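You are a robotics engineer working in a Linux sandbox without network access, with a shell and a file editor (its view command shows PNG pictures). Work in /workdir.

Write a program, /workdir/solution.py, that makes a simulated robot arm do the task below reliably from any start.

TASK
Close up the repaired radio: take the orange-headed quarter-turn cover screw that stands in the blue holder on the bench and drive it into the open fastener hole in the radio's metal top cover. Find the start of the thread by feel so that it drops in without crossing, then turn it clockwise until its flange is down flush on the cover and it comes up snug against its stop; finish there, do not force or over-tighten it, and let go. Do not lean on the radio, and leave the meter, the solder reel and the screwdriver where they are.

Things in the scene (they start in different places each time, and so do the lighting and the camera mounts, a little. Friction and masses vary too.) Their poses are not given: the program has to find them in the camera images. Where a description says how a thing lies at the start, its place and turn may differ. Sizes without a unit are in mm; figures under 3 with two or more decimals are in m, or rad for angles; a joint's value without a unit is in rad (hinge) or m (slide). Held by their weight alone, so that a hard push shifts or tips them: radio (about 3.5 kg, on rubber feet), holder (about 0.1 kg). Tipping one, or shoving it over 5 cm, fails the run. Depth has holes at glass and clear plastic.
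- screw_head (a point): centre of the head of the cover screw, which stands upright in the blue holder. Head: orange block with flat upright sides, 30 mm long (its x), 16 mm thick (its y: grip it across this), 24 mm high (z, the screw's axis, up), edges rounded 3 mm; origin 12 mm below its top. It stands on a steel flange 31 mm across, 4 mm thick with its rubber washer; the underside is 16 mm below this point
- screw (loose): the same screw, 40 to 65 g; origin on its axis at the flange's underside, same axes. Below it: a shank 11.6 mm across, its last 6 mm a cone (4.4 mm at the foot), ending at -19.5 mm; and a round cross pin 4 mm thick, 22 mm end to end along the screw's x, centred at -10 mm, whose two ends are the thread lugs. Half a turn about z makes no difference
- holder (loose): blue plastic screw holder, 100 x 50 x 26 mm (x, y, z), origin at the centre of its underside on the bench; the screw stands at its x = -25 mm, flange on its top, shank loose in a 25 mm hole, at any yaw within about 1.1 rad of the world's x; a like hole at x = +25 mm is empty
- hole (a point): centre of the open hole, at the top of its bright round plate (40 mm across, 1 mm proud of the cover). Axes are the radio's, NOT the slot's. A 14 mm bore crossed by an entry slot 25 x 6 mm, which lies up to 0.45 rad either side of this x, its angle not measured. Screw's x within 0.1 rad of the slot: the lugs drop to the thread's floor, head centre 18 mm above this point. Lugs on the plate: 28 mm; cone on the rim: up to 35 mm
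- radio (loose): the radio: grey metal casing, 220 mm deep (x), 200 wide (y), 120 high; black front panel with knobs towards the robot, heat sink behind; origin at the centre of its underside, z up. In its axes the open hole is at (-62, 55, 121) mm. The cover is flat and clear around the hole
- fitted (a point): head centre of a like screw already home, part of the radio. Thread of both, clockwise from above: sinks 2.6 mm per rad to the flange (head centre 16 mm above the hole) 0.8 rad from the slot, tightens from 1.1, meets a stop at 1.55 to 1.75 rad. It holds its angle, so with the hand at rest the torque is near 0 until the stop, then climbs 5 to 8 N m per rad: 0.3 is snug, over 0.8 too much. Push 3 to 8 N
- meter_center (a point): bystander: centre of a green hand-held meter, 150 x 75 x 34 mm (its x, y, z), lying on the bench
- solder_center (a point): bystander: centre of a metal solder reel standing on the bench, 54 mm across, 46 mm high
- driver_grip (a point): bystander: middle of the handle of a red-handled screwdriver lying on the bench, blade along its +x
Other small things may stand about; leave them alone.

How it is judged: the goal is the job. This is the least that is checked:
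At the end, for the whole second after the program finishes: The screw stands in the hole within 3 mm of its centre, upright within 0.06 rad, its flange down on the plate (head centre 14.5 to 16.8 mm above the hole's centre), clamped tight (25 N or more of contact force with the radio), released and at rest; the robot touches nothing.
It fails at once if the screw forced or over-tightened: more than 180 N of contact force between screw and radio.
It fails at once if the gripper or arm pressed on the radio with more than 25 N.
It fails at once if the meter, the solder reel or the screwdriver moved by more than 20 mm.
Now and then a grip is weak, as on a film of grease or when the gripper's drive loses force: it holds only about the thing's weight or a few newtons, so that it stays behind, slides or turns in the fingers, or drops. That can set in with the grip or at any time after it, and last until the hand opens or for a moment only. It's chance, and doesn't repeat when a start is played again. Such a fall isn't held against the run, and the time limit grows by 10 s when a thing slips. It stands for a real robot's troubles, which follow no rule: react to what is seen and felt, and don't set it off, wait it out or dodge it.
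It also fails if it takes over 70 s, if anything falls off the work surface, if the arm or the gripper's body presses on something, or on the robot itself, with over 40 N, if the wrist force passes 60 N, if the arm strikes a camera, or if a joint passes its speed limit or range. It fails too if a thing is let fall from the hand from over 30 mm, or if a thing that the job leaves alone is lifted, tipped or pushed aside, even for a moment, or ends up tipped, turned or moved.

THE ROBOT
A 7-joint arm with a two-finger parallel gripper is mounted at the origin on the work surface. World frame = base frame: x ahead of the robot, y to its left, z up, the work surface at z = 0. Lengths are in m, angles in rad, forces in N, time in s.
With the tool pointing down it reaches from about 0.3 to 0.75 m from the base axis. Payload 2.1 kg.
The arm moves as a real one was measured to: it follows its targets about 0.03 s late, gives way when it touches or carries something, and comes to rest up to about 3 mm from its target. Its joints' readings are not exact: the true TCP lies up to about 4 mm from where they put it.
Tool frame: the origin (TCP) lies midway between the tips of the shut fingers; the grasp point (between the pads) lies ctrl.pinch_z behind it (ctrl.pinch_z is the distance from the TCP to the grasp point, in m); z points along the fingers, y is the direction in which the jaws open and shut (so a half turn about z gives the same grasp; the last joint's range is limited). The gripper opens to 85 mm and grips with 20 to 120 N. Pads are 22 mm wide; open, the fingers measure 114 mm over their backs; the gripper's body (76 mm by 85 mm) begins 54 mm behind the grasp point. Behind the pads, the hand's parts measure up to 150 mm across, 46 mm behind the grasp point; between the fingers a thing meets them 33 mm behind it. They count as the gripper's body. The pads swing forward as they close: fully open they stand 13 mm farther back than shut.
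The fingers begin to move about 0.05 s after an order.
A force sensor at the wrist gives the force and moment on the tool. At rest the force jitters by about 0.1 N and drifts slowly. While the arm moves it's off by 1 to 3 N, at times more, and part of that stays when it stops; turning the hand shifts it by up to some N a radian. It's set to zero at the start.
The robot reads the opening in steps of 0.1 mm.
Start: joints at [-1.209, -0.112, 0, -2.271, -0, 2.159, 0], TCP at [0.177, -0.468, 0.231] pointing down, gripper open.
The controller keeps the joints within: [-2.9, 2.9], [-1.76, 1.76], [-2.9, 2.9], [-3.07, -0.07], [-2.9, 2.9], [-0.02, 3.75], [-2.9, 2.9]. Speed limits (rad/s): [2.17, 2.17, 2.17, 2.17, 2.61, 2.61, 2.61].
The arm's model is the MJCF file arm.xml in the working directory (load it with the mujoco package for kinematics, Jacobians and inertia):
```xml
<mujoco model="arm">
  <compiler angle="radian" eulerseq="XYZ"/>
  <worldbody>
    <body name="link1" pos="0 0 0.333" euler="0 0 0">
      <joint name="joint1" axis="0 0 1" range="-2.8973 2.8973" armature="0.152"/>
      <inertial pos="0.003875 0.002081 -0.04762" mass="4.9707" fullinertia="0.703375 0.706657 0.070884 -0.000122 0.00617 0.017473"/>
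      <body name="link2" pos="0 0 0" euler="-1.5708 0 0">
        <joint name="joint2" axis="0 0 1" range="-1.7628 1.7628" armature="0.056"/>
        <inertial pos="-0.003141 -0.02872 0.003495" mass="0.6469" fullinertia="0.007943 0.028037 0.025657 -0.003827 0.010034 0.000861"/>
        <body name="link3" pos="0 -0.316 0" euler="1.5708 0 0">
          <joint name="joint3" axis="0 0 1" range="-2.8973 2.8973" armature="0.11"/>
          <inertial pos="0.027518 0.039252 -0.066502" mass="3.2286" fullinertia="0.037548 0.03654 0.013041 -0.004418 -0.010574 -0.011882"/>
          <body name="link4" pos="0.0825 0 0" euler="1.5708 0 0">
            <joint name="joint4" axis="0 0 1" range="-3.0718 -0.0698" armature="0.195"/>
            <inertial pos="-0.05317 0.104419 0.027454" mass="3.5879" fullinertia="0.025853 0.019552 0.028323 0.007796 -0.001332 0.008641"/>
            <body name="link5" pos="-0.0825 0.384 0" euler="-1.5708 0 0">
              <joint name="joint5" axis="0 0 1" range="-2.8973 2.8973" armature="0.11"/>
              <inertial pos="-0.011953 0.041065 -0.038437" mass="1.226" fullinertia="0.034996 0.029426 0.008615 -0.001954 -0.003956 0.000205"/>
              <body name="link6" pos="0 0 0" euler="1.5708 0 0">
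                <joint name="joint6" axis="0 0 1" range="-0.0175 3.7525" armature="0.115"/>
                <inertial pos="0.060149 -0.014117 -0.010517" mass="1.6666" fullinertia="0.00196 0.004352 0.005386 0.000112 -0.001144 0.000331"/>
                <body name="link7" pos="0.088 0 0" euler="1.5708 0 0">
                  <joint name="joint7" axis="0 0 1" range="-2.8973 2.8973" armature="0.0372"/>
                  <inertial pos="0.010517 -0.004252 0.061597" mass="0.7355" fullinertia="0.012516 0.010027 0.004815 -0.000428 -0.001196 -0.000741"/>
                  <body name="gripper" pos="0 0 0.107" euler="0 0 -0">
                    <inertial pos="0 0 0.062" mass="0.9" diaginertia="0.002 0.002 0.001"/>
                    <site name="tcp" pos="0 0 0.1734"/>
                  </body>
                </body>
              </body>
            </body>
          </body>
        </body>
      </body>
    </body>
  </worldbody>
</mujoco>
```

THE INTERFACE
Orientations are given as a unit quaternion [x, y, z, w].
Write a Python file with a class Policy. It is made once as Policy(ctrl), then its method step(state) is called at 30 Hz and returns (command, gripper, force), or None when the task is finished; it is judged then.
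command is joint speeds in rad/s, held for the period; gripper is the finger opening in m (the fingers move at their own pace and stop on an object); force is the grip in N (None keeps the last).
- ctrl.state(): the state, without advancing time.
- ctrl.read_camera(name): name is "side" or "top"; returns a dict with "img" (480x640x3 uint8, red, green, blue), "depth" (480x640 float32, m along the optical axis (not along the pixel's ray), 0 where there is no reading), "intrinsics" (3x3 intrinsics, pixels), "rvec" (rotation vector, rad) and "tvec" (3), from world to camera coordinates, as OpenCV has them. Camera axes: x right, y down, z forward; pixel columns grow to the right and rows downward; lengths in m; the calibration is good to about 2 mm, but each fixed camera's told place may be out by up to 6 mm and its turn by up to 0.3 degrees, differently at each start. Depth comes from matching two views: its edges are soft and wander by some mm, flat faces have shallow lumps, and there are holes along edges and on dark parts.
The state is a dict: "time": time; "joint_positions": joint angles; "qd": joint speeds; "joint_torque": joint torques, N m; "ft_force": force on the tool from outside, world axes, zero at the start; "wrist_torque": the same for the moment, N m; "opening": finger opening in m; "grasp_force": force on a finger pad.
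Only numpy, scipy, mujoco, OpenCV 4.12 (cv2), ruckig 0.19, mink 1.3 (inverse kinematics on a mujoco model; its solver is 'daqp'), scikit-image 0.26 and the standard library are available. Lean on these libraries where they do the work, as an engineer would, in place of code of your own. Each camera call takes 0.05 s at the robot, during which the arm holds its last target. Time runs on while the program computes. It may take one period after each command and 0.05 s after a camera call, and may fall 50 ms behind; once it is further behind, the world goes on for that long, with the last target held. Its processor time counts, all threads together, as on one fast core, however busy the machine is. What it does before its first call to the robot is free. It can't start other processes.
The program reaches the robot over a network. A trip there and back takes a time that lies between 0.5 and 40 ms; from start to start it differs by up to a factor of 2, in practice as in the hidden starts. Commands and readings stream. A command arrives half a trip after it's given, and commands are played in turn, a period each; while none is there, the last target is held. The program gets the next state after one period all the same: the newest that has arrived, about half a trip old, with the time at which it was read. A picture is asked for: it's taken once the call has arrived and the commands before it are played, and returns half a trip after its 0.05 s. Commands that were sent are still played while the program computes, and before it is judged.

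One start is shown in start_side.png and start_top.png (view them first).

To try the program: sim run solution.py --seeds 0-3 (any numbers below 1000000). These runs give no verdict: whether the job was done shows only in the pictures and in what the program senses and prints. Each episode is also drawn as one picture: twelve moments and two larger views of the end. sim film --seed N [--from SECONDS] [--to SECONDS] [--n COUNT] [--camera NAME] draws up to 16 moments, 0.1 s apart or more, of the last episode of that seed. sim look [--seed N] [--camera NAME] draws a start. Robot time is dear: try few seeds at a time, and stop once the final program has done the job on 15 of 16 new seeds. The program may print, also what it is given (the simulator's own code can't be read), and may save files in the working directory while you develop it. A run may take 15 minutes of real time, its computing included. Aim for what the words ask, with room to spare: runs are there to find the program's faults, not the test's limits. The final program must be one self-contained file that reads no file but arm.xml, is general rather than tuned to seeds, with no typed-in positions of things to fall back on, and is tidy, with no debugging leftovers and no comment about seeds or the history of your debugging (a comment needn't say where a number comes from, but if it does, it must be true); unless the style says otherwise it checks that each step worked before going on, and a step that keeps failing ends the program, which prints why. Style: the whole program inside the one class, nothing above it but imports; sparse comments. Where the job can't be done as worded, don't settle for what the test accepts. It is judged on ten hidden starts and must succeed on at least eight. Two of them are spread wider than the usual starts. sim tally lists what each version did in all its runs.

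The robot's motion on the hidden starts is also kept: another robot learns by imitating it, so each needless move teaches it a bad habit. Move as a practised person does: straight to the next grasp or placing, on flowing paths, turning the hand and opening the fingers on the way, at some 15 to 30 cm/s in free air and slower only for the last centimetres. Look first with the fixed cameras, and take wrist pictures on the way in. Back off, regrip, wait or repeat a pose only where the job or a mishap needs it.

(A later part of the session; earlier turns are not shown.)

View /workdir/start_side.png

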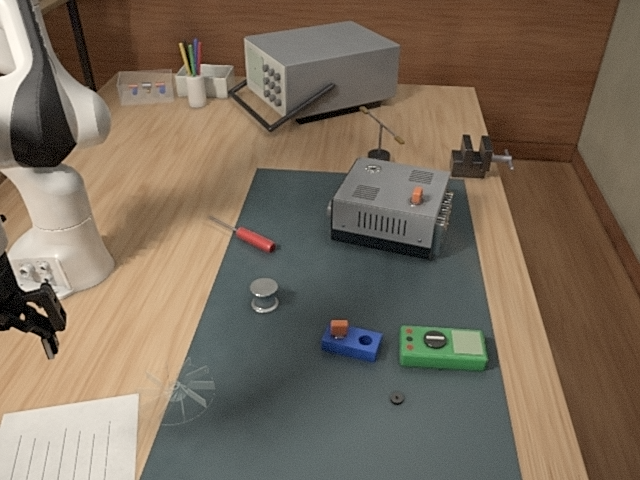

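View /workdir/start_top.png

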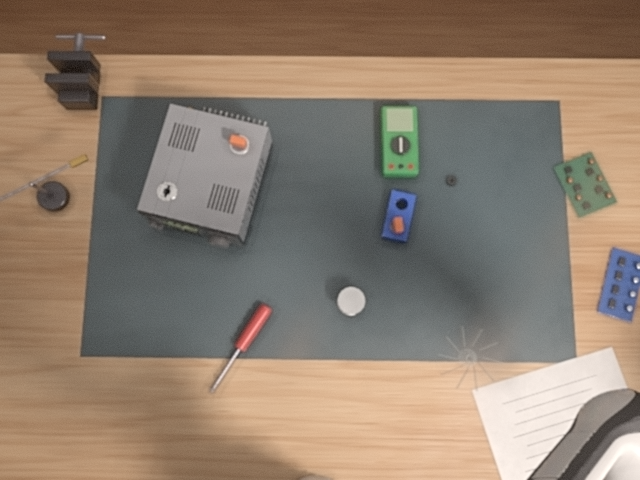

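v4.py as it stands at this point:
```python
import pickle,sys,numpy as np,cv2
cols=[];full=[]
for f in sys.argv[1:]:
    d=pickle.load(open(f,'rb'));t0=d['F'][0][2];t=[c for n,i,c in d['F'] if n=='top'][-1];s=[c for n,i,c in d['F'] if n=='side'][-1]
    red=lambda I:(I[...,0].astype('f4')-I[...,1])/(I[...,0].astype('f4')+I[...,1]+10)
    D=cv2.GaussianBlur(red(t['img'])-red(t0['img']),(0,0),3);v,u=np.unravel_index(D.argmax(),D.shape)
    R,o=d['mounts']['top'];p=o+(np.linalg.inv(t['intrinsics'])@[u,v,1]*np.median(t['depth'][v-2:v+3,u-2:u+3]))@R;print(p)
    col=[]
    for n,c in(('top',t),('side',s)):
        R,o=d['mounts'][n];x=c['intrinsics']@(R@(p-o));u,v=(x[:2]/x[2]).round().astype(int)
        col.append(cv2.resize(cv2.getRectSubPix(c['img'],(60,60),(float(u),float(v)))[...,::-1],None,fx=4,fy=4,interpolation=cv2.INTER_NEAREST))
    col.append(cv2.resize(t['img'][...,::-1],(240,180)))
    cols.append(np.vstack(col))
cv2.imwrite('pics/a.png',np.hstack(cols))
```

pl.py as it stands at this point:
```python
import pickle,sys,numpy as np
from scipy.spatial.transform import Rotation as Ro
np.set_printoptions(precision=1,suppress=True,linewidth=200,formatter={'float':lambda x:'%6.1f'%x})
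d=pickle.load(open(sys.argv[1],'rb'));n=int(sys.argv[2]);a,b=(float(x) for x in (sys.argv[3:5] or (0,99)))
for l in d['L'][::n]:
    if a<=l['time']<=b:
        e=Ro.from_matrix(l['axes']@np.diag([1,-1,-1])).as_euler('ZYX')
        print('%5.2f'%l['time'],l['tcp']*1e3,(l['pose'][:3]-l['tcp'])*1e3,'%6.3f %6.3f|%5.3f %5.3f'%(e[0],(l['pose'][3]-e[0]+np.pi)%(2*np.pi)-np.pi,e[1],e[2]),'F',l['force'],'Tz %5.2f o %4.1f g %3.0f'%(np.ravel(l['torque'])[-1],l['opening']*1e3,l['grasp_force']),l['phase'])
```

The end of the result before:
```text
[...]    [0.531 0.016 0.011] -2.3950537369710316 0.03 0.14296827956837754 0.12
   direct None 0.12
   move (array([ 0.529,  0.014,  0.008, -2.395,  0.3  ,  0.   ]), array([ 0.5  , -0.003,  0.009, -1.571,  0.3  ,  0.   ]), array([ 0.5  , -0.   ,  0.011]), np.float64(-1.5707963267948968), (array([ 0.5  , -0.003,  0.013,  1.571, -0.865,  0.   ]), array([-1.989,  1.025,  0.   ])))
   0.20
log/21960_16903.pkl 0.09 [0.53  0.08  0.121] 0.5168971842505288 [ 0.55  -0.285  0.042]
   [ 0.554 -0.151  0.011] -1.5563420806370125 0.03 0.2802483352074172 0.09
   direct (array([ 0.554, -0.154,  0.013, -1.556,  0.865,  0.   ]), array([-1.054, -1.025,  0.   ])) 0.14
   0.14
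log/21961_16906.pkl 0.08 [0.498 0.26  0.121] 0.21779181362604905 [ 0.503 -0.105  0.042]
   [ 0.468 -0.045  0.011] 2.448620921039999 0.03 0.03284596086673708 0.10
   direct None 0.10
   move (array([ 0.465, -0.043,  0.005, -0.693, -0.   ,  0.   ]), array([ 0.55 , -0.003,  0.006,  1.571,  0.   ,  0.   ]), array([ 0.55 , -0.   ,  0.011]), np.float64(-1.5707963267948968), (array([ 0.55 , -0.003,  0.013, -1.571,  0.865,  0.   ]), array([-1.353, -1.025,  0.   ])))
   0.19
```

```bash
cd /workdir; cat > t3.py <<'E'
exec(open('t2.py').read().split("for f in")[0])
for f in sys.argv[1:]:
    d=pickle.load(open(f,'rb'));k=0
    p=Policy(C());p.step(d['L'][0]);k=-1
    top,side=p.look('top'),p.look('side')
    for s in p.orange_spots(top):
        if any(np.linalg.norm(s-x)<.018 for x in p.fixed_spots): continue
        print(f,s)
        for r in (p.ON_FACE,p.ON_END):
            o=[]
            for q in np.arange(4)*np.pi/2:
                h,y,c=p.fit_head(top,np.r_[s[:2],r['centre']],r,q+np.arange(4)*np.pi/8);o.append('%.2f c%.1f s%.2f|'%(y,c,p.shank_missing(top,side,h,y,r)))
            print('  ',*o)
E
python t3.py log/219*
```

```text
log/21947_16097.pkl [0.467 0.056 0.018]
   1.19 c12.9 s0.91| 2.73 c9.9 s0.00| 4.32 c13.3 s0.71| 5.50 c10.9 s0.77|
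   1.18 c32.7 s0.87| 1.17 c32.6 s0.87| 4.32 c33.9 s0.70| 4.24 c33.8 s0.74|
log/21947_16098.pkl [ 0.353 -0.238  0.016]
   0.01 c16.3 s0.84| 2.74 c11.4 s0.18| 4.35 c14.9 s0.77| 5.78 c10.8 s0.82|
   0.80 c45.2 s0.82| 2.87 c48.4 s0.35| 4.03 c44.3 s0.88| 6.09 c48.2 s0.89|
log/21947_16099.pkl [0.521 0.039 0.018]
   0.38 c13.8 s0.80| 1.95 c15.3 s0.92| 3.53 c14.6 s0.03| 5.09 c15.1 s0.91|
   1.17 c45.6 s0.85| 1.95 c42.2 s0.90| 4.57 c43.8 s0.88| 5.10 c40.7 s0.92|
log/21959_16808.pkl [ 0.605 -0.096  0.027]
   1.16 c22.3 s0.06| 2.54 c19.7 s0.78| 3.92 c23.0 s0.87| 5.79 c21.5 s0.84|
   -0.02 c3.0 s0.82| 3.12 c2.7 s0.83| 3.13 c2.7 s0.82| 6.26 c3.0 s0.82|
log/21960_16900.pkl [0.534 0.019 0.017]
   0.85 c8.1 s0.75| 2.37 c12.8 s0.89| 3.89 c8.3 s0.14| 5.52 c11.6 s0.66|
   1.16 c36.9 s0.77| 2.37 c29.9 s0.87| 4.22 c37.5 s0.22| 5.53 c28.8 s0.62|
log/21960_16903.pkl [ 0.553 -0.147  0.018]
   1.31 c7.4 s0.91| 1.57 c5.3 s0.89| 4.43 c7.8 s0.29| 4.73 c5.9 s0.28|
   0.30 c20.3 s0.80| 2.85 c25.0 s0.74| 3.53 c21.5 s0.70| 6.00 c24.2 s0.76|
log/21961_16906.pkl [ 0.468 -0.047  0.02 ]
   0.81 c11.2 s0.49| 2.45 c11.7 s0.03| 3.60 c10.7 s0.89| 5.53 c12.6 s0.77|
   1.28 c12.5 s0.55| 2.07 c9.3 s0.15| 4.43 c12.2 s0.84| 5.13 c9.1 s0.82|
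```

```bash
cd /workdir; (cat solution.py p_dev.py p_inj.py; echo "INJ=lambda r:r.uniform(.45,1.0);NN=7") > inj.py; sim run inj.py --seeds 30-37 | grep -v drawn
```

```text
seed 30: ran (9.2 s, 0.09 s of it while the program computed)
  peaks (forces smoothed over 0.04 s; joint_speed as a share of its limit): {'wrist_N': 2.94, 'joint_speed': 0.3}
  printed:
    log/22216_23302.pkl
    INJECT 4.0 [ 0.49524336 -0.16447905  0.18786452]
    Mishap: the screw slipped out of the fingers
    Stopped: the fallen screw lies where the hand cannot take it
seed 31: ran (8.85 s)
  peaks (forces smoothed over 0.04 s; joint_speed as a share of its limit): {'wrist_N': 3.12, 'joint_speed': 0.28}
  printed:
    log/22216_23301.pkl
    INJECT 3.8167 [ 0.56181915 -0.22659699  0.0737452 ]
    Mishap: the screw slipped out of the fingers
    Stopped: the screw is not seen standing or lying on its side
seed 32: ran (25.54 s, 0.07 s of it while the program computed)
  peaks (forces smoothed over 0.04 s; joint_speed as a share of its limit): {'wrist_N': 26.1, 'joint_speed': 0.83}
  printed:
    log/22216_23304.pkl
    INJECT 3.975 [ 0.53959181 -0.20442136  0.13925496]
    Mishap: the screw slipped out of the fingers
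    Snug at 0.34 N m after 1.76 rad
seed 33: ran (9.06 s, 0.08 s of it while the program computed)
  peaks (forces smoothed over 0.04 s; joint_speed as a share of its limit): {'wrist_N': 3.05, 'joint_speed': 0.33}
  printed:
    log/22216_23307.pkl
    INJECT 3.9083 [ 0.44499371 -0.13295575  0.18533579]
    Mishap: the screw slipped out of the fingers
    Stopped: the fallen screw lies where the hand cannot take it
seed 34: ran (44.62 s, 0.28 s of it while the program computed)
  peaks (forces smoothed over 0.04 s; joint_speed as a share of its limit): {'wrist_N': 6.52, 'joint_speed': 0.82}
  printed:
    log/22228_24669.pkl
    INJECT 3.275 [ 0.40799223 -0.2913647   0.07561666]
    Mishap: the screw slipped out of the fingers
    Mishap: the fingers did not close on the head
    Snug at 0.31 N m after 1.73 rad
seed 35: ran (16.65 s)
  peaks (forces smoothed over 0.04 s; joint_speed as a share of its limit): {'wrist_N': 5.33, 'joint_speed': 0.46}
  printed:
    log/22230_24672.pkl
    Mishap: the screw slipped out of the fingers
    INJECT 4.0417 [ 0.51320478 -0.16466016  0.14033208]
    Snug at 0.31 N m after 1.74 rad
seed 36: ran (15.81 s)
  peaks (forces smoothed over 0.04 s; joint_speed as a share of its limit): {'wrist_N': 5.35, 'joint_speed': 0.46}
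  printed:
    log/22230_24675.pkl
    INJECT 3.6833 [ 0.58344834 -0.25701188  0.05871547]
    Mishap: the screw slipped out of the fingers
    Snug at 0.32 N m after 1.77 rad
seed 37: ran (18.61 s)
  peaks (forces smoothed over 0.04 s; joint_speed as a share of its limit): {'wrist_N': 5.51, 'joint_speed': 0.47}
  printed:
    log/22249_25229.pkl
    INJECT 3.375 [ 0.42286517 -0.27229687  0.10197431]
    Mishap: the screw slipped out of the fingers
    Snug at 0.31 N m after 1.77 rad
8 run
```

```bash
cd /workdir; python v4.py log/22216_2330[127].pkl log/22228*; python t3.py log/22216_2330[127].pkl; python pl.py log/22216_23304.pkl 8 9 24 | cut -c1-175; python pl.py log/22230_24672.pkl 3 2.5 7; ls -t pics | head -12
```

View /workdir/pics/a.png

```text
[ 0.4892134  -0.23315687  0.01684098]
[ 0.4843749  -0.02501566  0.01541868]
[0.47248    0.04958028 0.01709402]
[ 0.35043293 -0.35218731  0.01604295]
log/22216_23302.pkl [ 0.483 -0.021  0.02 ]
   1.28 c19.9 s0.84| 2.32 c19.3 s0.88| 4.25 c19.2 s0.52| 5.21 c20.1 s0.31|
   0.19 c5.8 s0.83| 2.91 c9.4 s0.83| 3.41 c6.4 s0.85| 6.05 c9.0 s0.83|
log/22216_23307.pkl [0.468 0.051 0.017]
   1.29 c10.7 s0.88| 2.75 c7.9 s0.82| 2.84 c7.7 s0.81| 5.86 c8.0 s0.15|
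   1.20 c34.3 s0.77| 1.38 c33.9 s0.86| 4.43 c35.5 s0.85| 4.69 c35.2 s0.86|
 9.25 [ 368.1 -281.6  214.0] [  15.8   13.6   -2.8] -1.412 -0.016|0.462 -0.001 F [   0.2    1.3    1.6] Tz  0.02 o 58.0 g   0 stand_in_hole/grasp/travel
 9.52 [ 416.4 -235.5  200.4] [  15.6   13.3   -5.2] -1.463 -0.015|0.580 -0.001 F [  -0.8   -1.0   -0.9] Tz -0.00 o 58.0 g   0 stand_in_hole/grasp/travel
 9.78 [ 462.6 -190.6  178.2] [  15.0   11.8  -10.8] -1.513 -0.014|0.695 -0.003 F [  -0.5   -0.0   -0.2] Tz  0.01 o 58.0 g   0 stand_in_hole/grasp/travel
10.05 [ 503.1 -151.1  137.4] [  11.1    9.7  -17.4] -1.558 -0.007|0.793 -0.005 F [   0.6   -1.0    1.6] Tz -0.01 o 58.0 g   0 stand_in_hole/grasp/travel
10.32 [ 527.9 -119.2   76.7] [   4.3    8.6  -19.3] -1.587  0.003|0.853 -0.008 F [  -0.1   -1.9    0.1] Tz -0.03 o 58.0 g   0 stand_in_hole/grasp/travel
10.58 [ 534.7  -90.8   23.2] [   0.0    5.8   -4.7] -1.591  0.004|0.866 -0.008 F [   0.9   -0.5   -2.5] Tz -0.01 o 58.0 g   0 stand_in_hole/grasp/travel
10.85 [ 535.6  -79.4   13.4] [  -0.9   -0.2   -0.1] -1.589  0.003|0.863 -0.004 F [   0.3   -0.5   -0.1] Tz -0.01 o 58.0 g   0 stand_in_hole/grasp/travel
11.12 [ 535.6  -80.5   13.3] [  -0.9    0.9    0.1] -1.589  0.003|0.862 -0.002 F [   0.3   -0.2   -0.3] Tz  0.01 o 36.0 g   0 stand_in_hole/grasp/close
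11.38 [ 535.8  -80.1   13.5] [  -1.0    0.6    1.8] -1.590  0.003|0.863 -0.002 F [  -0.3   -0.3    0.9] Tz -0.00 o 27.6 g  59 stand_in_hole/carry/travel
11.65 [ 537.3  -80.3   26.9] [  -2.5    0.9   18.8] -1.586  0.001|0.866 0.005 F [   0.2    0.1   -2.8] Tz -0.03 o 27.6 g  59 stand_in_hole/carry/travel
11.92 [ 537.7  -78.9   90.0] [  -3.0    4.6   23.1] -1.562  0.020|0.853 0.011 F [  -2.5   -2.4   -1.2] Tz  0.00 o 27.6 g  59 stand_in_hole/carry/travel
12.18 [ 535.4  -62.3  157.0] [  -1.4    9.8   13.9] -1.423  0.061|0.762 0.014 F [  -1.3   -1.4    0.8] Tz -0.00 o 27.6 g  59 stand_in_hole/carry/travel
12.45 [ 535.7  -29.5  194.5] [  -2.5    9.6    6.7] -1.170  0.080|0.589 0.007 F [   1.2   -2.1   -0.5] Tz -0.04 o 27.6 g  59 stand_in_hole/carry/travel
12.72 [ 535.6    5.9  214.0] [  -3.3    9.4    2.2] -0.881  0.083|0.397 0.003 F [   1.5    1.0   -1.2] Tz -0.01 o 27.6 g  59 stand_in_hole/carry/travel
12.98 [ 534.6   42.2  224.1] [  -3.2    8.7    0.5] -0.585  0.084|0.198 0.001 F [   0.1    0.1    1.7] Tz -0.01 o 27.6 g  59 stand_in_hole/carry/travel
13.25 [ 533.3   78.4  229.8] [  -2.9    8.4   -0.7] -0.288  0.084|-0.002 -0.001 F [   1.3    0.7   -1.0] Tz  0.00 o 27.6 g  59 stand_in_hole/carry/travel
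13.52 [ 531.8  114.0  232.2] [  -2.3    8.7   -1.6]  0.010  0.085|-0.204 -0.004 F [   0.9   -0.5   -1.4] Tz  0.01 o 27.6 g  59 stand_in_hole/carry/travel
13.78 [ 530.3  148.0  231.4] [  -1.8   10.6   -1.8]  0.309  0.084|-0.405 -0.014 F [  -1.2    0.1   -1.5] Tz  0.02 o 27.6 g  59 stand_in_hole/carry/travel
14.05 [ 527.4  174.7  228.9] [   0.2   19.8   -3.1]  0.527  0.164|-0.556 -0.004 F [   1.6   -1.0   -1.0] Tz  0.03 o 27.6 g  59 stand_in_hole/carry/travel
14.32 [ 526.2  189.1  224.8] [   0.5   40.9   -8.2]  0.672  0.314|-0.634 0.020 F [   1.2    0.5   -0.1] Tz -0.05 o 27.6 g  59 stand_in_hole/carry/travel
14.58 [ 508.8  213.6  197.5] [  17.2   41.7   -4.8]  0.870  0.327|-0.713 0.089 F [   0.2   -2.1    0.9] Tz  0.05 o 27.6 g  59 stand_in_hole/carry/travel
14.85 [ 518.2  251.0  180.1] [   7.7    6.1   -6.0]  1.150  0.062|-0.958 0.049 F [   0.3   -0.4    0.5] Tz  0.06 o 27.6 g  59 stand_in_hole/carry/travel
15.12 [ 528.8  255.1  169.5] [  -2.9    2.0   -1.8]  1.219 -0.007|-1.028 -0.009 F [   0.2    0.1    2.0] Tz -0.07 o 27.6 g  59 stand_in_hole/carry
15.38 [ 525.7  255.5  161.8] [   0.2    1.6   -0.2]  1.212  0.000|-1.018 -0.001 F [   0.3   -1.0   -2.9] Tz -0.00 o 27.6 g  59 stand_in_hole/seat/press/comply
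15.65 [ 525.6  256.5  158.1] [   0.3    0.6   -2.4]  1.214 -0.002|-1.021 -0.002 F [   0.2   -1.8   -1.5] Tz -0.05 o 27.6 g  59 stand_in_hole/seat/press/comply
15.92 [ 525.9  254.5  151.4] [  -0.1    1.9   -1.4]  1.213 -0.001|-1.018 -0.003 F [  -1.1   -3.0   -1.3] Tz -0.01 o 27.6 g  60 stand_in_hole/seat/press/comply
16.18 [ 525.8  254.0  146.0] [  -0.2    1.5   -1.9]  1.214 -0.001|-1.019 -0.004 F [  -0.8   -2.7   -1.5] Tz  0.01 o 27.6 g  59 stand_in_hole/seat/press/comply
16.45 [ 526.0  253.6  143.4] [  -0.8    0.9   -2.8]  1.214 -0.001|-1.024 -0.003 F [  -1.5   -2.7    2.5] Tz  0.26 o 27.6 g  60 stand_in_hole/seat/press/comply
16.72 [ 526.7  253.0  143.7] [  -0.7    0.5   -0.4]  1.214 -0.002|-1.025 -0.005 F [   0.1   -0.7   -1.8] Tz  0.00 o 44.2 g   0 stand_in_hole/let_go/travel
16.98 [ 527.0  251.0  144.0] [  -4.3   -6.3    5.1]  1.217 -0.005|-1.023 -0.008 F [  -0.5   -0.4   -2.5] Tz  0.00 o 45.6 g   0 stand_in_hole/let_go/travel
17.25 [ 519.6  226.6  160.2] [  -6.7   -8.0    5.9]  1.218 -0.006|-1.023 -0.013 F [  -0.9   -0.2   -1.4] Tz  0.00 o 45.6 g   0 stand_in_hole/let_go/travel
17.52 [ 510.8  205.3  173.9] [  -2.7    0.4    0.5]  1.217 -0.005|-1.024 -0.011 F [   0.0   -1.5   -2.1] Tz  0.01 o 45.6 g   0 stand_in_hole/let_go/travel
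17.78 [ 509.3  205.6  174.6] [  -1.3   -0.1    1.8]  1.217 -0.005|-1.025 -0.007 F [  -0.3   -0.6   -2.1] Tz  0.02 o 44.1 g   0 pick/grasp/travel
18.05 [ 512.3  204.2  188.8] [  -3.5    3.8   12.9]  1.190 -0.048|-1.017 -0.002 F [  -0.3   -2.2   -3.3] Tz -0.01 o 43.9 g   0 pick/grasp/travel
18.32 [ 513.1  212.4  222.5] [  -0.6    5.8    1.3]  0.950 -0.102|-0.868 0.000 F [  -1.2   -1.8   -1.5] Tz  0.00 o 43.9 g   0 pick/grasp/travel
18.58 [ 513.0  221.7  224.3] [   3.6    8.4    5.3]  0.735 -0.228|-0.710 0.007 F [   0.7   -0.3   -1.4] Tz  0.02 o 43.9 g   0 pick/grasp/travel
18.85 [ 516.3  225.3  228.3] [   4.5   16.7   -1.1]  0.593 -0.428|-0.604 0.058 F [   0.2   -1.2   -1.7] Tz -0.09 o 43.9 g   0 pick/grasp/travel
19.12 [ 502.0  268.7  226.1] [  22.9  -14.9  -10.8]  0.378 -0.550|-0.431 0.193 F [   0.1    0.6   -2.6] Tz  0.06 o 43.9 g   0 pick/grasp/travel
19.38 [ 506.6  286.4  212.3] [  20.5  -26.2  -46.7]  0.085 -0.440|-0.182 0.215 F [   0.1    0.9    0.3] Tz  0.04 o 43.9 g   0 pick/grasp/travel
19.65 [ 521.6  263.3  155.4] [   5.6   -2.9  -21.3] -0.312 -0.046|0.004 0.047 F [  -0.3   -2.8    1.5] Tz -0.05 o 43.9 g   0 pick/grasp/travel
19.92 [ 528.2  263.5  136.3] [  -1.1   -3.2   -4.3] -0.360  0.001|-0.005 0.004 F [  -1.2    0.1    1.8] Tz  0.02 o 43.9 g   0 pick/grasp/close
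20.18 [ 527.6  258.5  130.3] [  -0.5    1.8    1.7] -0.361  0.002|-0.001 -0.002 F [  -1.0   -3.1   -1.5] Tz  0.00 o 14.8 g  59 pick/grasp/close
20.45 [ 527.2  258.3  130.1] [  -0.3    1.3   -2.8] -0.361  0.002|-0.001 -0.003 F [  -1.4   -2.3    1.6] Tz -0.01 o 14.8 g  60 seat/press/comply
20.72 [ 527.4  258.3  129.8] [  -0.9    0.7   -3.3] -0.386 -0.056|0.001 -0.000 F [  -1.0   -0.6    4.0] Tz  0.03 o 14.8 g  60 tighten/comply
20.98 [ 527.7  258.4  129.3] [  -1.3    0.4   -4.1] -0.663 -0.091|0.001 0.003 F [  -0.8   -1.2    4.7] Tz  0.00 o 14.8 g  60 tighten/comply
21.25 [ 527.7  258.3  128.4] [  -1.3    0.5   -3.8] -0.984 -0.091|0.002 0.002 F [  -0.7   -1.1    3.8] Tz -0.00 o 14.8 g  60 tighten/comply
21.52 [ 527.8  258.7  128.1] [  -1.5   -0.0   -4.3] -1.303 -0.091|0.004 0.002 F [   0.3   -1.4    4.5] Tz  0.03 o 14.8 g  60 tighten/comply
21.78 [ 528.1  258.7  128.1] [  -1.7   -0.2   -4.4] -1.605 -0.062|0.005 0.002 F [   0.3   -2.4    4.0] Tz  0.04 o 14.8 g  60 tighten/comply
22.05 [ 528.1  258.5  128.0] [  -1.9   -0.4   -4.4] -1.783 -0.033|0.005 0.001 F [  -1.6   -1.7    4.6] Tz  0.09 o 14.8 g  60 tighten/comply
22.32 [ 528.2  258.4  128.0] [  -2.0   -0.4   -4.2] -1.892 -0.030|0.005 0.001 F [  -0.0   -0.6    5.0] Tz  0.10 o 14.8 g  60 tighten/comply
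22.58 [ 528.7  258.2  128.0] [  -2.5   -0.2   -4.4] -1.998 -0.031|0.006 0.002 F [   0.2   -1.0    4.4] Tz  0.11 o 14.8 g  60 tighten/comply
22.85 [ 528.9  258.0  128.0] [  -2.5   -0.4   -4.6] -2.100 -0.019|0.006 0.002 F [   1.3   -0.5    5.5] Tz  0.30 o 14.8 g  60 tighten/comply
23.12 [ 528.9  258.0  127.9] [  -0.8   -0.1   -1.5] -2.116 -0.003|0.006 0.002 F [   1.0   -1.0    4.7] Tz  0.34 o 14.8 g  60 let_go/open
23.38 [ 529.8  258.3  128.2] [  -0.9   -0.2    0.7] -2.120  0.001|0.005 0.001 F [   0.0   -0.3   -1.4] Tz -0.00 o 35.2 g   0 let_go/travel
23.65 [ 530.9  259.0  137.2] [  -2.0   -1.0   13.2] -2.120  0.001|0.006 0.001 F [  -0.5   -0.8   -4.5] Tz  0.00 o 43.9 g   0 let_go/travel
23.92 [ 530.2  258.8  174.5] [  -1.2   -0.7    7.1] -2.120  0.001|0.007 0.001 F [  -0.3   -1.4   -1.4] Tz  0.00 o 43.9 g   0 let_go/travel
 2.54 [ 510.9 -176.5   42.6] [   0.6   -0.1   -3.6] -0.015  0.003|0.002 0.001 F [   0.5    1.1   -1.7] Tz  0.01 o 43.9 g   0 pick/grasp/travel
 2.64 [ 511.0 -177.5   36.1] [   0.6    0.9   -0.5] -0.014  0.002|0.000 -0.001 F [  -0.7    0.9   -0.8] Tz  0.00 o 43.9 g   0 pick/grasp/travel
 2.74 [ 511.4 -176.9   35.2] [   0.1    0.3   -0.2] -0.013  0.001|-0.000 -0.001 F [  -0.5    0.1    0.3] Tz -0.00 o 43.9 g   0 pick/grasp/travel
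 2.84 [ 511.7 -176.8   35.3] [  -0.2    0.2   -0.3] -0.012  0.000|-0.001 -0.002 F [   0.0    0.3    0.3] Tz -0.00 o 43.9 g   0 pick/grasp/close
 2.94 [ 511.6 -177.2   35.3] [  -0.1    0.6   -0.3] -0.013  0.001|-0.000 -0.002 F [   0.2    0.1   -0.5] Tz -0.00 o 36.9 g   0 pick/grasp/close
 3.04 [ 511.6 -177.3   35.3] [  -0.0    0.7   -0.3] -0.013  0.001|-0.000 -0.002 F [   0.6   -0.3    0.3] Tz -0.00 o 21.9 g   0 pick/grasp/close
 3.14 [ 511.9 -177.3   35.6] [  -0.4    0.7   -0.6] -0.013  0.001|-0.001 -0.002 F [   0.7   -0.3    0.1] Tz  0.00 o 14.7 g  60 pick/grasp/close
 3.24 [ 511.9 -177.3   35.6] [  -0.4    0.7   -0.2] -0.013  0.001|-0.001 -0.002 F [   0.1   -0.2    1.1] Tz  0.01 o 14.7 g  60 carry/travel
 3.34 [ 511.9 -177.3   35.6] [  -0.4    0.7    2.7] -0.013  0.001|-0.001 -0.002 F [   0.1   -0.1   -0.6] Tz -0.00 o 15.4 g  25 carry/travel
 3.44 [ 512.5 -177.4   36.7] [  -1.0    0.9    9.6] -0.013  0.001|-0.003 -0.003 F [   0.2   -0.1   -1.4] Tz  0.01 o 15.9 g   2 carry/travel
 3.54 [ 513.2 -177.6   44.0] [  -1.7    1.2   16.9] -0.013  0.002|-0.004 -0.003 F [  -0.2    0.5   -1.4] Tz  0.01 o 15.9 g   1 carry/travel
 3.64 [ 513.8 -177.8   60.7] [  -2.2    2.2   21.5] -0.012  0.006|-0.006 -0.004 F [   0.9   -1.0   -1.8] Tz -0.01 o 14.5 g   0 carry/travel
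 3.74 [ 514.0 -177.3   84.4] [  -2.1    4.6   22.8] -0.006  0.014|-0.006 -0.005 F [   0.7   -0.2   -0.3] Tz -0.02 o  0.5 g   0 carry/travel
 3.84 [ 513.9 -174.5  111.2] [  -1.6    6.5   16.1]  0.011  0.021|-0.006 -0.005 F [   1.4    0.2   -0.5] Tz -0.00 o  0.0 g   0 carry/travel
 3.94 [ 513.7 -168.9  133.5] [  -1.2    3.3    1.1]  0.036  0.009|-0.005 -0.005 F [  -0.3   -0.4    3.0] Tz  0.02 o  0.0 g   0 carry/travel
 4.04 [ 513.2 -164.7  140.3] [  -0.7   -0.8   -5.3]  0.044  0.001|-0.003 -0.004 F [   1.1    0.8    2.1] Tz  0.01 o  0.0 g   0 let_go/travel
 4.14 [ 512.2 -165.2  135.7] [   0.4   -0.3    0.2]  0.044  0.002|0.003 -0.002 F [  -0.5    0.2   -1.0] Tz  0.00 o  2.4 g   0 let_go/travel
 4.24 [ 512.7 -166.5  134.0] [  -0.2    1.1    6.3]  0.044  0.002|0.001 -0.003 F [  -0.6   -0.0   -0.7] Tz -0.00 o 17.1 g   0 let_go/travel
 4.34 [ 514.1 -167.0  138.7] [  -1.6    1.5   10.8]  0.044  0.002|-0.004 -0.005 F [  -0.4    0.5   -0.8] Tz -0.02 o 21.0 g   0 let_go/travel
 4.44 [ 514.0 -167.0  148.9] [  -1.5    1.5   12.9]  0.044  0.002|-0.004 -0.005 F [  -0.1   -1.7   -0.8] Tz  0.00 o 33.0 g   0 let_go/travel
 4.54 [ 514.0 -167.0  163.1] [  -1.5    1.6   11.6]  0.043  0.002|-0.004 -0.005 F [   0.2    0.3   -0.7] Tz  0.01 o 43.9 g   0 let_go/travel
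 4.64 [ 513.7 -166.9  177.0] [  -1.2    1.5    8.8]  0.043  0.002|-0.004 -0.005 F [  -0.4   -0.4    0.2] Tz  0.01 o 43.9 g   0 let_go/travel
 4.74 [ 513.5 -166.8  187.8] [  -1.0    1.4    4.6]  0.043  0.002|-0.004 -0.005 F [  -0.3   -0.3    0.5] Tz -0.02 o 43.9 g   0 let_go/travel
 4.84 [ 513.4 -166.7  194.0] [  -0.9    1.3    0.7]  0.043  0.002|-0.003 -0.005 F [  -1.0    0.6    0.8] Tz  0.01 o 43.9 g   0 let_go/travel
 4.94 [ 513.2 -166.7  195.2] [  -0.7    1.3   -0.3]  0.043  0.002|-0.002 -0.004 F [   0.3    0.4    0.1] Tz  0.01 o 43.9 g   0 let_go/travel
 5.12 [ 513.2 -166.7  195.2] [  -0.6    1.2   -0.6]  0.043  0.002|-0.002 -0.004 F [   0.3    0.0   -0.1] Tz  0.00 o 43.9 g   0 pick/grasp/travel
 5.22 [ 513.0 -166.6  195.0] [  -0.5    1.0   -3.3]  0.043 -0.000|-0.001 -0.004 F [   0.3    0.1    0.6] Tz  0.01 o 43.9 g   0 pick/grasp/travel
 5.33 [ 512.2 -166.2  192.8] [   0.3   -0.0   -9.0]  0.043 -0.006|0.002 -0.002 F [   0.1    0.4    0.5] Tz  0.03 o 43.9 g   0 pick/grasp/travel
 5.42 [ 512.0 -166.5  185.1] [   0.3   -0.8  -15.9]  0.036 -0.009|0.002 -0.001 F [   0.6    0.0    1.7] Tz -0.01 o 43.9 g   0 pick/grasp/travel
 5.53 [ 511.7 -167.5  169.2] [   0.6   -1.3  -20.3]  0.025 -0.012|0.004 -0.001 F [  -0.9   -0.7    1.5] Tz  0.01 o 43.9 g   0 pick/grasp/travel
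 5.62 [ 511.4 -168.9  146.6] [   0.8   -1.4  -21.7]  0.010 -0.013|0.005 -0.001 F [  -1.0   -1.1    1.2] Tz  0.01 o 43.9 g   0 pick/grasp/travel
 5.72 [ 511.2 -170.7  121.3] [   0.8   -1.2  -21.2] -0.006 -0.012|0.005 -0.001 F [   0.1    0.7    1.5] Tz -0.00 o 43.9 g   0 pick/grasp/travel
 5.83 [ 511.0 -172.2   95.9] [   0.9   -0.9  -19.3] -0.020 -0.010|0.004 -0.001 F [  -0.6   -0.3   -2.1] Tz  0.01 o 43.9 g   0 pick/grasp/travel
 5.92 [ 511.0 -173.4   72.3] [   0.8   -0.5  -15.1] -0.032 -0.007|0.004 -0.001 F [  -0.8   -1.6   -1.0] Tz -0.01 o 43.9 g   0 pick/grasp/travel
 6.03 [ 511.2 -174.3   52.8] [   0.5   -0.0   -8.8] -0.038 -0.003|0.003 -0.001 F [   0.7   -0.9   -0.5] Tz  0.01 o 43.9 g   0 pick/grasp/travel
 6.12 [ 511.3 -174.7   40.1] [   0.5    0.3   -2.7] -0.041 -0.001|0.002 -0.001 F [  -0.7   -0.0   -1.2] Tz -0.01 o 43.9 g   0 pick/grasp/travel
 6.22 [ 511.5 -174.8   35.0] [   0.3    0.4    0.2] -0.042 -0.001|0.001 -0.002 F [   0.1    0.1   -1.1] Tz  0.01 o 43.9 g   0 pick/grasp/travel
 6.33 [ 511.8 -174.9   34.8] [  -0.1    0.5    0.2] -0.042 -0.001|-0.000 -0.002 F [   0.2   -0.2    0.1] Tz  0.00 o 43.9 g   0 pick/grasp/travel
 6.42 [ 512.2 -175.0   35.1] [  -0.4    0.6   -0.1] -0.042 -0.001|-0.001 -0.002 F [   0.3    0.1    0.0] Tz -0.01 o 43.9 g   0 pick/grasp/close
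 6.53 [ 512.2 -175.0   35.1] [  -0.4    0.6   -0.1] -0.042 -0.001|-0.001 -0.002 F [   0.6    0.2    0.0] Tz  0.00 o 31.9 g   0 pick/grasp/close
 6.62 [ 512.2 -175.1   35.1] [  -0.4    0.7   -0.1] -0.042 -0.001|-0.001 -0.002 F [   0.6   -0.5    0.2] Tz -0.02 o 16.9 g   0 pick/grasp/close
 6.72 [ 512.4 -175.2   35.4] [  -0.6    0.8   -0.3] -0.042 -0.001|-0.001 -0.002 F [   0.2   -0.2   -0.8] Tz  0.01 o 14.7 g  59 carry/travel
 6.83 [ 512.4 -175.2   35.3] [  -0.6    0.8    0.7] -0.042 -0.001|-0.001 -0.002 F [  -0.0    0.5   -0.2] Tz  0.00 o 14.7 g  59 carry/travel
 6.92 [ 512.4 -175.2   35.4] [  -0.7    0.8    4.9] -0.042 -0.001|-0.002 -0.002 F [   0.0    0.0   -0.8] Tz  0.01 o 14.7 g  59 carry/travel
a.png
film_39_37.png
film_39_36.png
film_39_35.png
film_39_34.png
film_39_33.png
film_39_32.png
film_39_31.png
film_39_30.png
film_31_27.png
film_31_26.png
film_31_25.png
```

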